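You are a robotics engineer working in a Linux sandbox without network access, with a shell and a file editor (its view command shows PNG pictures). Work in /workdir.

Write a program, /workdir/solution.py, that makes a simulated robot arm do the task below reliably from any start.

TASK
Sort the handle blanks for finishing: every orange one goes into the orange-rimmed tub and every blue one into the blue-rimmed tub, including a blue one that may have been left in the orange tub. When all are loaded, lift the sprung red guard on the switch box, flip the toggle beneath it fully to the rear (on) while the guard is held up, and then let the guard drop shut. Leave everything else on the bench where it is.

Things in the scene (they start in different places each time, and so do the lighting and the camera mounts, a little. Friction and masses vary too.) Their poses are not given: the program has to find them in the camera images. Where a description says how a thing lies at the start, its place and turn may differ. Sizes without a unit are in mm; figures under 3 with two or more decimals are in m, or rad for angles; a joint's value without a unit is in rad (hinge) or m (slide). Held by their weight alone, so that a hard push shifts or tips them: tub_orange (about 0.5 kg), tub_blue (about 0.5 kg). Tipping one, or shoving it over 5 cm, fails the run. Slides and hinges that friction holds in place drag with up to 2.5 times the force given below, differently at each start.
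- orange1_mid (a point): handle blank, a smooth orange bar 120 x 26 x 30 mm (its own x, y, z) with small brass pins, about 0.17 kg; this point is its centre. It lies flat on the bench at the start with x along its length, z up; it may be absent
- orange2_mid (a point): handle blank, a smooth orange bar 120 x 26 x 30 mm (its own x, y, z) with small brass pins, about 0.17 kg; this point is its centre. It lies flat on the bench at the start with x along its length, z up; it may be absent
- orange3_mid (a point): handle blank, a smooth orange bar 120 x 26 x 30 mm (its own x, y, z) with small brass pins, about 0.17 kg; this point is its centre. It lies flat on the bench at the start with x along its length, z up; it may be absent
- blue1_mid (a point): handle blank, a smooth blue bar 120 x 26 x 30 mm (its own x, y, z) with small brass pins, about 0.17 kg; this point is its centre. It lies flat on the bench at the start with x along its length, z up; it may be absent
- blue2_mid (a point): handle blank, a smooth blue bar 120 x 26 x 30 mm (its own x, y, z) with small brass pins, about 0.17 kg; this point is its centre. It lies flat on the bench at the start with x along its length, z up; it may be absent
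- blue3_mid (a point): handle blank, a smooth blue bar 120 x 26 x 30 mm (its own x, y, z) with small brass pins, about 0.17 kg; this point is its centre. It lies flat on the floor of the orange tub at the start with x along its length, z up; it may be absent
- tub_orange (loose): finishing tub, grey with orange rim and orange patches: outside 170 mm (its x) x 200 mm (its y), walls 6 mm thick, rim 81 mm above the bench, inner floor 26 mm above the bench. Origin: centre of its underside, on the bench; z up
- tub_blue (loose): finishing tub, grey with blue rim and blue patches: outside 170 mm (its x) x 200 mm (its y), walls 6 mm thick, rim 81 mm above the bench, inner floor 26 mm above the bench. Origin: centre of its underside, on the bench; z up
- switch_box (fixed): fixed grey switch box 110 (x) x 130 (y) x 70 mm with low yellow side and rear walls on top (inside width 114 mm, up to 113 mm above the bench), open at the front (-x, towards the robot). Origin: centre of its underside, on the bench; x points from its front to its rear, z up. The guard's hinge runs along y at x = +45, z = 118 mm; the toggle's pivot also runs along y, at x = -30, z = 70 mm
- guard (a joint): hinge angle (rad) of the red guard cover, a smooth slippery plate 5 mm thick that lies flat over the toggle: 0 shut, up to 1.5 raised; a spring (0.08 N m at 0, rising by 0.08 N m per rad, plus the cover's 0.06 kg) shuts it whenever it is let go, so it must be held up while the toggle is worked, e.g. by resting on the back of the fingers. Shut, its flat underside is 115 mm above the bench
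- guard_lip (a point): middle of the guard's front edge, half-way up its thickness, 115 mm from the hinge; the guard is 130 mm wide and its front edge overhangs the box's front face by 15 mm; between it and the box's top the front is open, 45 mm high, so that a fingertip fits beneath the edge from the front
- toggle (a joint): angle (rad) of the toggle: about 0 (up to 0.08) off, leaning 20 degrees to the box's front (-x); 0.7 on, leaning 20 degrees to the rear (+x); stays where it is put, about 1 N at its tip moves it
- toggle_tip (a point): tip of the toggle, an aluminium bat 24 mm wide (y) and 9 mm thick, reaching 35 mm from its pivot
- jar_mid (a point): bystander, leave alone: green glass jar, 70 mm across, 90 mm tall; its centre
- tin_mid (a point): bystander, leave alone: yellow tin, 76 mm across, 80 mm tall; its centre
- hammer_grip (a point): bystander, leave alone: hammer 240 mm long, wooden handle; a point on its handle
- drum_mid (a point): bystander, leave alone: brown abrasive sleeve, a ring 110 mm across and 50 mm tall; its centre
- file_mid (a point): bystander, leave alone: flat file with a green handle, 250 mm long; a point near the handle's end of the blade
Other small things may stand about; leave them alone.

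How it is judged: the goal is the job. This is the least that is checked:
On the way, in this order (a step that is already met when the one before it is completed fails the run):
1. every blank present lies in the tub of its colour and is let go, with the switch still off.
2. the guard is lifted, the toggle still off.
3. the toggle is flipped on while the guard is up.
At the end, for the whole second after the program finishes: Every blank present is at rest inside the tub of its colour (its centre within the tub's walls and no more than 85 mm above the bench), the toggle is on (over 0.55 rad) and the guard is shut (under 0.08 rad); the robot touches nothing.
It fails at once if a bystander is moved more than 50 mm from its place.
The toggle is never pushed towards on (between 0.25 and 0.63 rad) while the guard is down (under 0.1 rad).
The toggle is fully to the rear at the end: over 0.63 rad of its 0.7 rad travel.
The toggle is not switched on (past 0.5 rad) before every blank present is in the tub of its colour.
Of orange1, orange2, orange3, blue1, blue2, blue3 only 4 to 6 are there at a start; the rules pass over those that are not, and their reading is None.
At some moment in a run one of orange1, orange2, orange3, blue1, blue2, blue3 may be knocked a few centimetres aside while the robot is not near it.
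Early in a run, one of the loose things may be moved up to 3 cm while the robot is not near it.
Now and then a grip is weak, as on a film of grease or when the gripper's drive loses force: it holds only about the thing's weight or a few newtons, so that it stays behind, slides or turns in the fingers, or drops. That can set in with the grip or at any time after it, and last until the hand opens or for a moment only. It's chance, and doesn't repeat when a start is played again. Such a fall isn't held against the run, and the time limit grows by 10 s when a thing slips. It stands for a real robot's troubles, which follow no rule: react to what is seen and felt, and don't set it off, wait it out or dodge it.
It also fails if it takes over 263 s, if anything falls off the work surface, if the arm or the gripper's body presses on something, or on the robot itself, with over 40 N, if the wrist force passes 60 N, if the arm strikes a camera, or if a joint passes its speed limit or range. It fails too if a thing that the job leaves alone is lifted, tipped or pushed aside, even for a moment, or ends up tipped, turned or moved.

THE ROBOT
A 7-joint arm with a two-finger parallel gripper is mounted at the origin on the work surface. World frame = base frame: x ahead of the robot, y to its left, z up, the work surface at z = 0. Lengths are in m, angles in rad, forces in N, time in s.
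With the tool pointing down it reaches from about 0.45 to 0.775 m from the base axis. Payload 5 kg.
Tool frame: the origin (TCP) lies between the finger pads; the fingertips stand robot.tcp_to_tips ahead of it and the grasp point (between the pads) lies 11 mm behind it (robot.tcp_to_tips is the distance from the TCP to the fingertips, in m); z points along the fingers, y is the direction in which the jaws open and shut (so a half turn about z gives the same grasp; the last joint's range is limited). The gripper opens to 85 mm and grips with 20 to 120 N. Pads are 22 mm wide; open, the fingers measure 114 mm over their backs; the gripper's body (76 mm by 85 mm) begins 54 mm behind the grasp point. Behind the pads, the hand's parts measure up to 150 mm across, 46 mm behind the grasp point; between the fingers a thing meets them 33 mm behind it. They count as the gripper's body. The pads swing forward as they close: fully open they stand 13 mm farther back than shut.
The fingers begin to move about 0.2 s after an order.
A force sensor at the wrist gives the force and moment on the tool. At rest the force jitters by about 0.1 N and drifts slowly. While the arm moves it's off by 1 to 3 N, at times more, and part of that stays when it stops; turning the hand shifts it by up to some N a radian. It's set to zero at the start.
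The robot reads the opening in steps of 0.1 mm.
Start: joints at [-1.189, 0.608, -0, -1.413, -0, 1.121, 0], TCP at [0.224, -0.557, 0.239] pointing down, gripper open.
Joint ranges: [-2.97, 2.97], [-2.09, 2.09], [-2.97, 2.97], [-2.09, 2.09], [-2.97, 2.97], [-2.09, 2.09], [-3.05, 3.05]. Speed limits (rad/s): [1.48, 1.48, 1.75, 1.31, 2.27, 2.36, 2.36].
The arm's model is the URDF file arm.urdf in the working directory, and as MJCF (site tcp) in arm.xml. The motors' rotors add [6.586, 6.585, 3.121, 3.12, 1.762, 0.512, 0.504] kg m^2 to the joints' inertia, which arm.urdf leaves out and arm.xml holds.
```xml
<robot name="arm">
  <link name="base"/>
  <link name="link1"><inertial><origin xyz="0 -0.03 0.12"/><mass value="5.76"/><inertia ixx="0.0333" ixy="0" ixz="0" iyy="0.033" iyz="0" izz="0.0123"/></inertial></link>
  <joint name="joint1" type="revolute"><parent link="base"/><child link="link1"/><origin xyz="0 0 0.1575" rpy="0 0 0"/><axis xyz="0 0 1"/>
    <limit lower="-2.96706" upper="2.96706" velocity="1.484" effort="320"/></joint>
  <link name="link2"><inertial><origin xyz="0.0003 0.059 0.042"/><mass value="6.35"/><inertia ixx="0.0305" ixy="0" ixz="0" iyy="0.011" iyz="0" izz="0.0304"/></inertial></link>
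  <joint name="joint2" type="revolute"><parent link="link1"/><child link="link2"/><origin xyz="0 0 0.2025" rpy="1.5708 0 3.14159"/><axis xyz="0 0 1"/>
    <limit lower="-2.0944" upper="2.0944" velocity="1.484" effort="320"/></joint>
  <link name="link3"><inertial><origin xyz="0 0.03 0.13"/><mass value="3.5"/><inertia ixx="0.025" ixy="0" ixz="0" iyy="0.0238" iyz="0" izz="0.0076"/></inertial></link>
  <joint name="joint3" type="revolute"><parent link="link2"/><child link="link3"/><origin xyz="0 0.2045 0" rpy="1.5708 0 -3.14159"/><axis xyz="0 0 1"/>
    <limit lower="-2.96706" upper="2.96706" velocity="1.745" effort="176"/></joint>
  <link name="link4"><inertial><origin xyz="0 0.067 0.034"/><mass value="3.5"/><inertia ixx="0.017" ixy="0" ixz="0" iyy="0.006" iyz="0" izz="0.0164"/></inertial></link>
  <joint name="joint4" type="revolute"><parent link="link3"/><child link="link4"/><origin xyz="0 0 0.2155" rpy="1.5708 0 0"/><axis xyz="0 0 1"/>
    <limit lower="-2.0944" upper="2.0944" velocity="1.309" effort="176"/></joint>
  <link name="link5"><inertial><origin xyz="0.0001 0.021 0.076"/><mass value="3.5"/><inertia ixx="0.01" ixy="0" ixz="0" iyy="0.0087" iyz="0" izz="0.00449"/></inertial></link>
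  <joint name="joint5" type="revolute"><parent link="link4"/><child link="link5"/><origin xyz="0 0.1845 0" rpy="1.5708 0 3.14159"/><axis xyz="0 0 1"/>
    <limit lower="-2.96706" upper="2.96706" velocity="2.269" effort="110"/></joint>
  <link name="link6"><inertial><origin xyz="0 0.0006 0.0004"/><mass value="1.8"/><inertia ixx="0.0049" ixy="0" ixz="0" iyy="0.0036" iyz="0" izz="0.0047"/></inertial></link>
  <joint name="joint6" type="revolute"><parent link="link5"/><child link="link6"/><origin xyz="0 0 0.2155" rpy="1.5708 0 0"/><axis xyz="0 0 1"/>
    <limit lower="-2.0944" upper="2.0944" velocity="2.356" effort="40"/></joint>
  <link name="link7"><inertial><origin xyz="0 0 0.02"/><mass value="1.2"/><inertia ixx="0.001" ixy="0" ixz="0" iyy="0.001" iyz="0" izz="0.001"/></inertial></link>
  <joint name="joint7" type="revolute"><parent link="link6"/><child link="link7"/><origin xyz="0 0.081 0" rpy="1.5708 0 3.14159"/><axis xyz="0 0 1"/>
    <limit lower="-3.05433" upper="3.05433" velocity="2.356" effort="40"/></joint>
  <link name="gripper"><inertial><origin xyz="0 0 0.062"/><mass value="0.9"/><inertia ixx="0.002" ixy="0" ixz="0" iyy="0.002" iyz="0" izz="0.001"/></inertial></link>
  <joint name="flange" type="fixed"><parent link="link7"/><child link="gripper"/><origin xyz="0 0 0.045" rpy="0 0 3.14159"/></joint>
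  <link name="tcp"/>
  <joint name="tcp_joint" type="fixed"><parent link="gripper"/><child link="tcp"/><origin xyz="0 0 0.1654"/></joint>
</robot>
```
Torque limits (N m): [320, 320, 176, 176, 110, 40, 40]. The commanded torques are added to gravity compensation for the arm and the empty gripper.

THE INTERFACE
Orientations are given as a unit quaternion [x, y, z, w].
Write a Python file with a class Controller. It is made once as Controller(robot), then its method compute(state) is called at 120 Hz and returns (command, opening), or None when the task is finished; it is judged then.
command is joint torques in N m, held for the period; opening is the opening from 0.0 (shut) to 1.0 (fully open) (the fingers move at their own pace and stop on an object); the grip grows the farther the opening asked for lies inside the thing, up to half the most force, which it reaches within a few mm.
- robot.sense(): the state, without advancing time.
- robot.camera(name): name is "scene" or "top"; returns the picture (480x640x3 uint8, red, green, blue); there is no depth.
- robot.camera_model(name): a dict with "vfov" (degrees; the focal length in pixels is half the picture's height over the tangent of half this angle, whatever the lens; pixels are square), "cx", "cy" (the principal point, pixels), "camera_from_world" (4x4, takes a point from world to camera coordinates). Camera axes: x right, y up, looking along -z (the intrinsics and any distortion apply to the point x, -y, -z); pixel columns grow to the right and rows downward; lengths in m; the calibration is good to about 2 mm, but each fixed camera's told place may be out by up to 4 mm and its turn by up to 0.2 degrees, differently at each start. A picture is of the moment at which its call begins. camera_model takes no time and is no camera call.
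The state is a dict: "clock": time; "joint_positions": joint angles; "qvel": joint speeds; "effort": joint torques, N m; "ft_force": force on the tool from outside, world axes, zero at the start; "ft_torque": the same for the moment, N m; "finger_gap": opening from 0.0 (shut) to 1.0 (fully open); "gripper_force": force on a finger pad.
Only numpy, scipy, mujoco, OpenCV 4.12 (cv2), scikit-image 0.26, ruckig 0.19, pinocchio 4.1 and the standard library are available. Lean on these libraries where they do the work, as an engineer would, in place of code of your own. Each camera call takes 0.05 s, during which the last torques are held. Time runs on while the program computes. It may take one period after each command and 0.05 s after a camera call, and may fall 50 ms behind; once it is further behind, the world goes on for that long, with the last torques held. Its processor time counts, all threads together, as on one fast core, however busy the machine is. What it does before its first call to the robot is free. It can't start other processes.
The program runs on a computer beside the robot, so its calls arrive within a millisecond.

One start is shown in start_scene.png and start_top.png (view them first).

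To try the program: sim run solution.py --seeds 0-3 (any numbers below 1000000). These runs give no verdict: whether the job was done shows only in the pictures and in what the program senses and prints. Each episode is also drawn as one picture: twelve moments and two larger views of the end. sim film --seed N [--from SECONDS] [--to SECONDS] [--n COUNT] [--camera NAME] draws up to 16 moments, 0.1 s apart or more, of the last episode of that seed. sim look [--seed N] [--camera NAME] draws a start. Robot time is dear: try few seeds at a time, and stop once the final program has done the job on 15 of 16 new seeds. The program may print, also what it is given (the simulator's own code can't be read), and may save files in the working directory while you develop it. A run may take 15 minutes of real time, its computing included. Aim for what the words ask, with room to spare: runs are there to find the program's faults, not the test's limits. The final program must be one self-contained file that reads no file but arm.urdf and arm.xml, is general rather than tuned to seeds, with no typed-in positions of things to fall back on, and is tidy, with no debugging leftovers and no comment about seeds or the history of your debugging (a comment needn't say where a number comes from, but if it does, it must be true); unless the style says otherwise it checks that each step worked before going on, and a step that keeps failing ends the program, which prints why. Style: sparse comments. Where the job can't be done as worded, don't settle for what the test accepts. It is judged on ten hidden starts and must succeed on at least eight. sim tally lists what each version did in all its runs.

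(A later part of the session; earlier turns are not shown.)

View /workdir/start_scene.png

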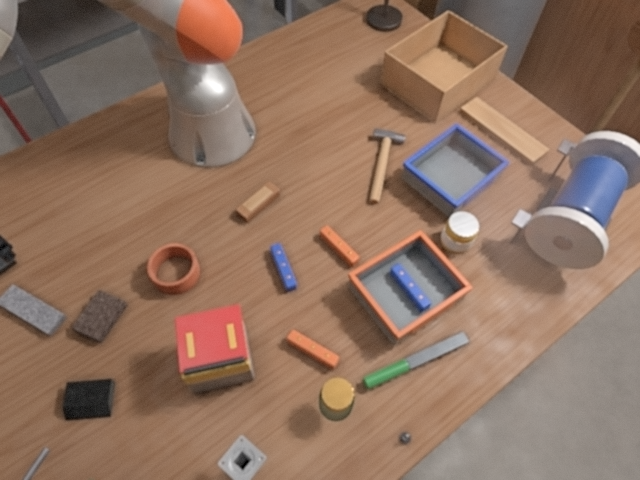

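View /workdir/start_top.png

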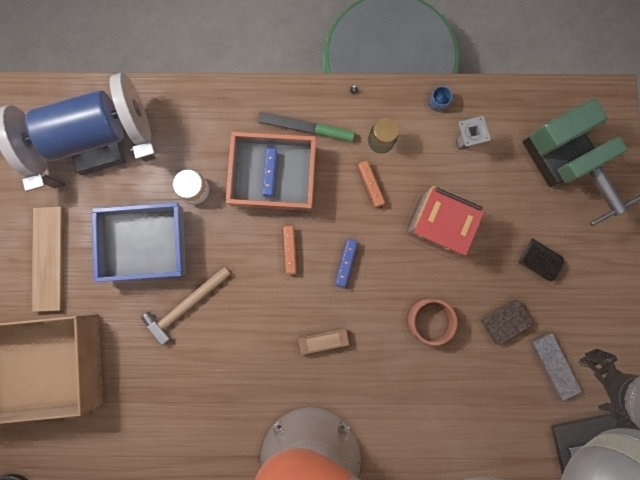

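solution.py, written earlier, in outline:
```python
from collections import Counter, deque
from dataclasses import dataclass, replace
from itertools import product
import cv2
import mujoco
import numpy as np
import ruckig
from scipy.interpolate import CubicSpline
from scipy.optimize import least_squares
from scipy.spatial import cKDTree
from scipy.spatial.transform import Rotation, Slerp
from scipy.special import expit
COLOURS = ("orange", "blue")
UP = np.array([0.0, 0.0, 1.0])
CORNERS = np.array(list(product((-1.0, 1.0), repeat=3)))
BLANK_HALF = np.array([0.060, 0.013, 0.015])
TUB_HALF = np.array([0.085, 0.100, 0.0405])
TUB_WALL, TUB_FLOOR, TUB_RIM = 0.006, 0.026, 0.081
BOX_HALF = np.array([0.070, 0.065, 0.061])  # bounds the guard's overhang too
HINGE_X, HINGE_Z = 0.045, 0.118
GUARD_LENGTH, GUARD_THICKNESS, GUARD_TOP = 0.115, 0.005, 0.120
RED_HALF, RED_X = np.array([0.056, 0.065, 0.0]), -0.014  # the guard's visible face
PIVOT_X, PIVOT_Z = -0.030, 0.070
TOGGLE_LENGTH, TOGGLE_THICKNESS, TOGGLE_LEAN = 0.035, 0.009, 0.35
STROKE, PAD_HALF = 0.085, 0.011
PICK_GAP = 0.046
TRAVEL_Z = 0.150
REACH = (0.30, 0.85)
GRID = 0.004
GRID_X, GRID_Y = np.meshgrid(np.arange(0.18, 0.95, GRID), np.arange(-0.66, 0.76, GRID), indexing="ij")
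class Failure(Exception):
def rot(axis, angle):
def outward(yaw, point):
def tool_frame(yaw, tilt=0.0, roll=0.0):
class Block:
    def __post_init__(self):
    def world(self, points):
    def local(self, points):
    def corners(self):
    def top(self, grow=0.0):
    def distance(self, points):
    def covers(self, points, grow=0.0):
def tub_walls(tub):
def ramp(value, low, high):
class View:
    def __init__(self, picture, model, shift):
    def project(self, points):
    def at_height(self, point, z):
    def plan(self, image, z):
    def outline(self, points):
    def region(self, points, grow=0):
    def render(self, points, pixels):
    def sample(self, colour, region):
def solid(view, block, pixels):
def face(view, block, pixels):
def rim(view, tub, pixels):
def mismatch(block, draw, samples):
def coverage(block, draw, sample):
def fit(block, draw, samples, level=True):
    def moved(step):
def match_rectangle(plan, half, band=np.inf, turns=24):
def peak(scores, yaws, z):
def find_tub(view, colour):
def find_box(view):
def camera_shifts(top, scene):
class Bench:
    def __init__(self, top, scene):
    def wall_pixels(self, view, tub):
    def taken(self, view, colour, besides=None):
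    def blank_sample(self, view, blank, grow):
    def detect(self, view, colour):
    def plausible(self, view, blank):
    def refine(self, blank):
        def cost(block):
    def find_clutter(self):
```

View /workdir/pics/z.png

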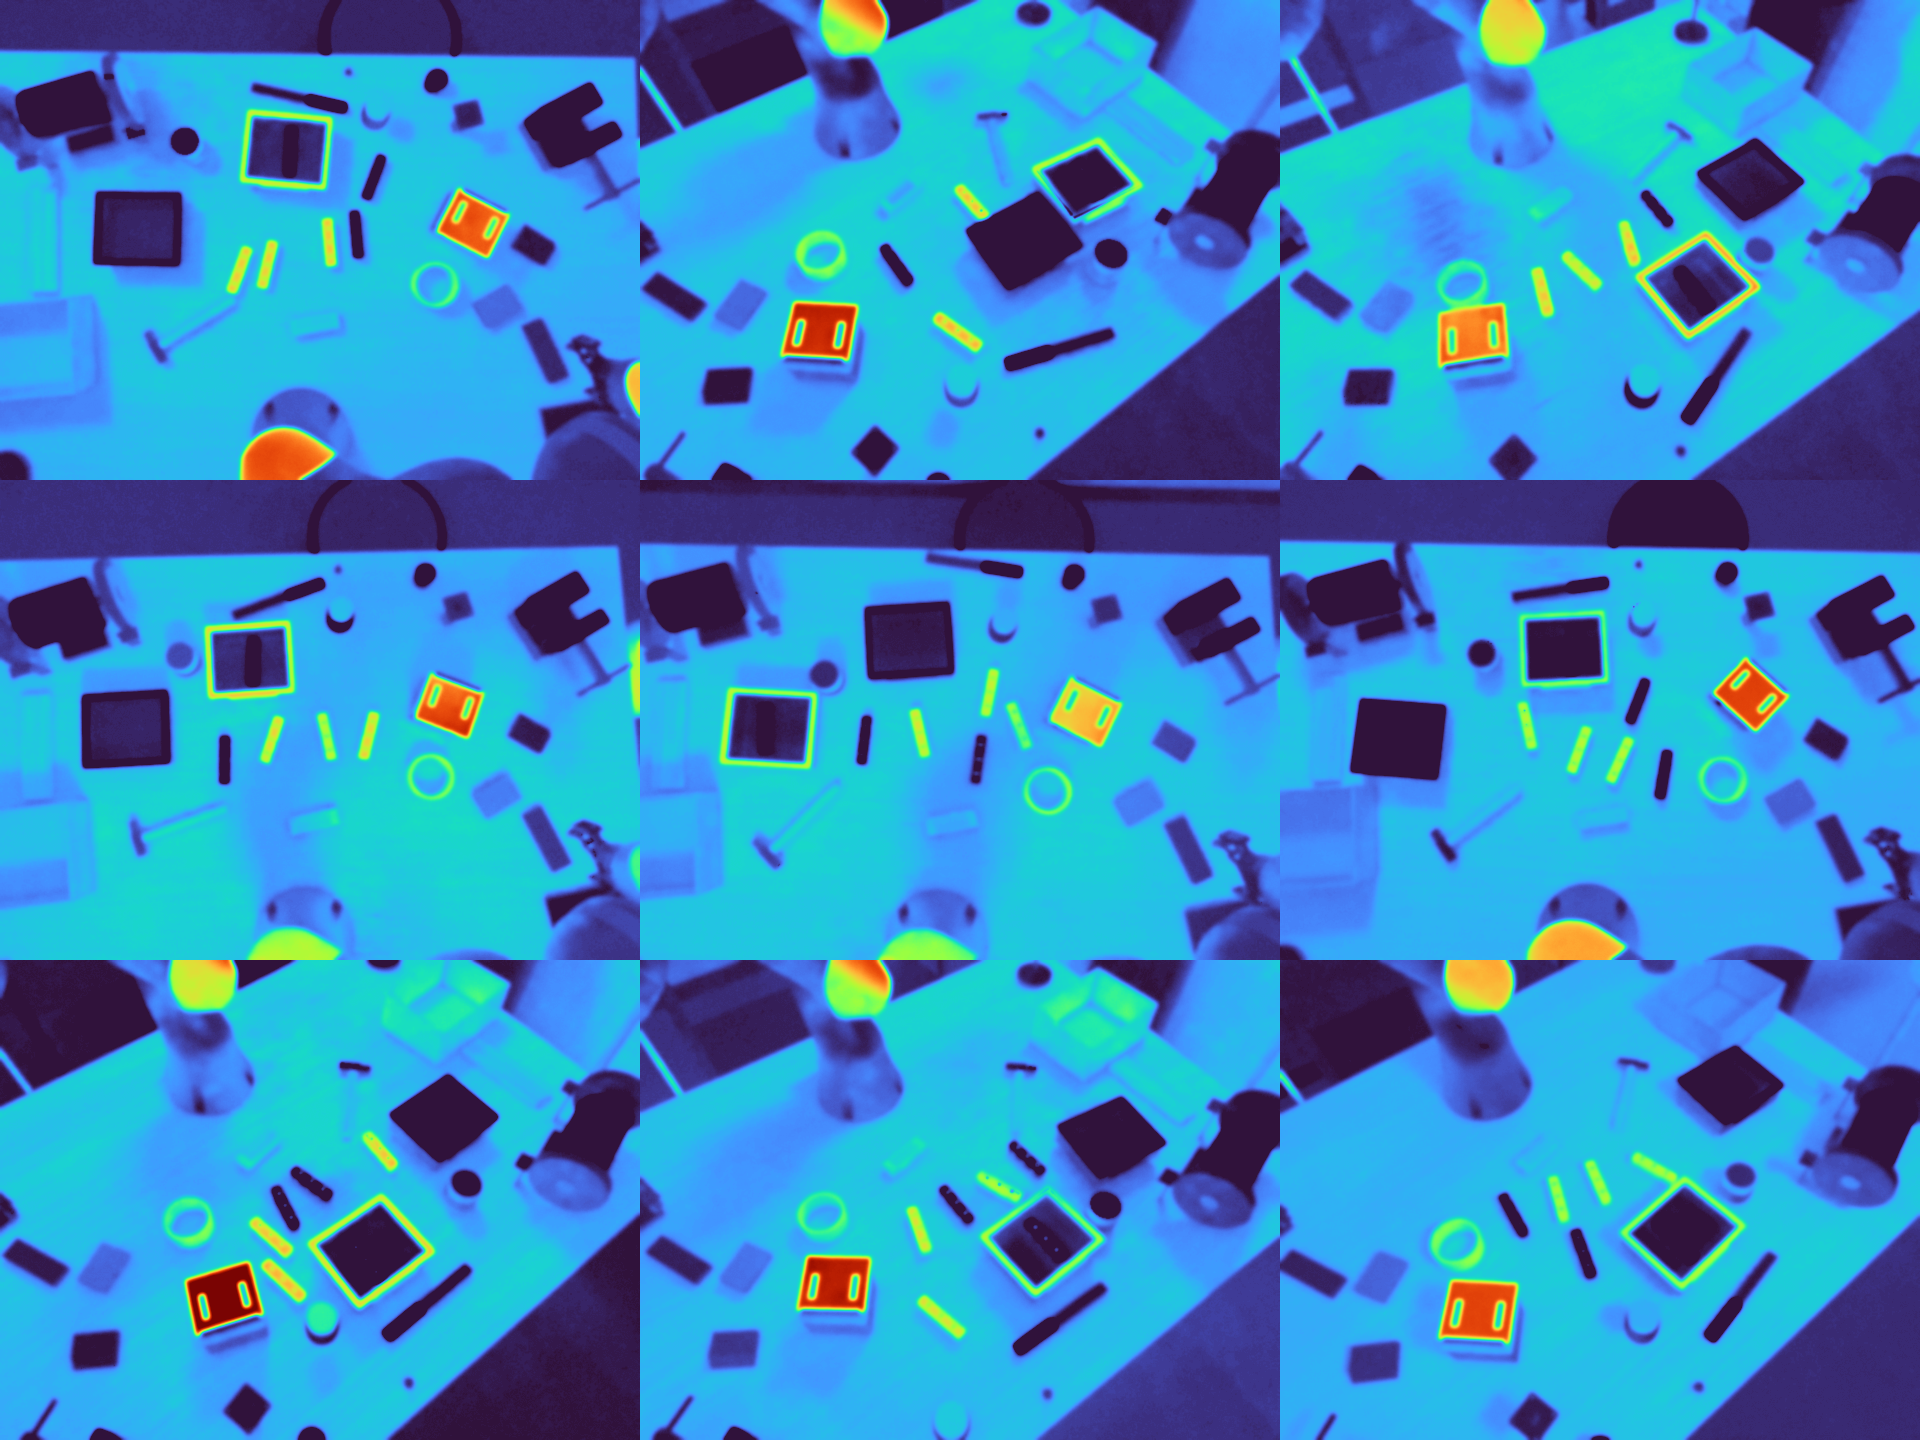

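```bash
cd /workdir; cat > mk.py <<'E'
import pickle,glob,cv2,numpy as np
import solution as S
D=[pickle.load(open(f,'rb')) for f in sorted(glob.glob('data/g*.pkl'))]
o=[]
for i,c in ((7,'top'),(0,'scene'),(3,'top'),(2,'scene'),(6,'top'),(4,'scene')):
    v=S.View(*D[i][c],np.zeros(3)); m=v.masks
    im=np.dstack([m['blue'],m['orange'],m['red']])*215+v.not_bench[...,None]*40
    o.append(cv2.resize(np.uint8(im)[90:400,70:550],None,fx=2,fy=2,interpolation=0))
cv2.imwrite('pics/z.png',np.vstack([np.hstack(o[i:i+2]) for i in (0,2,4)]))
print(D[7]['top'][0][170,237:250], D[7]['top'][0][270,292:308])
E
python mk.py; (for s in $(seq 10 49); do sim look --seed $s --camera top; done) | tail -1
```

View /workdir/pics/z.png

```text
[[180 147 129]
 [179 142 123]
 [184 141 120]
 [193 144 120]
 [215 161 135]
 [222 166 140]
 [219 167 143]
 [181 137 118]
 [121  90  77]
 [ 82  63  55]
 [ 94  84  81]
 [ 92  88  88]
 [104 103 104]] [[149 104  80]
 [173 121  94]
 [197 139 109]
 [208 146 113]
 [208 146 110]
 [196 134  97]
 [205 145 106]
 [210 151 113]
 [205 145 108]
 [208 148 112]
 [204 145 113]
 [176 122  93]
 [142  95  70]
 [ 96  56  36]
 [ 85  52  36]
 [ 83  54  40]]
picture: /workdir/pics/look_43.png
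```

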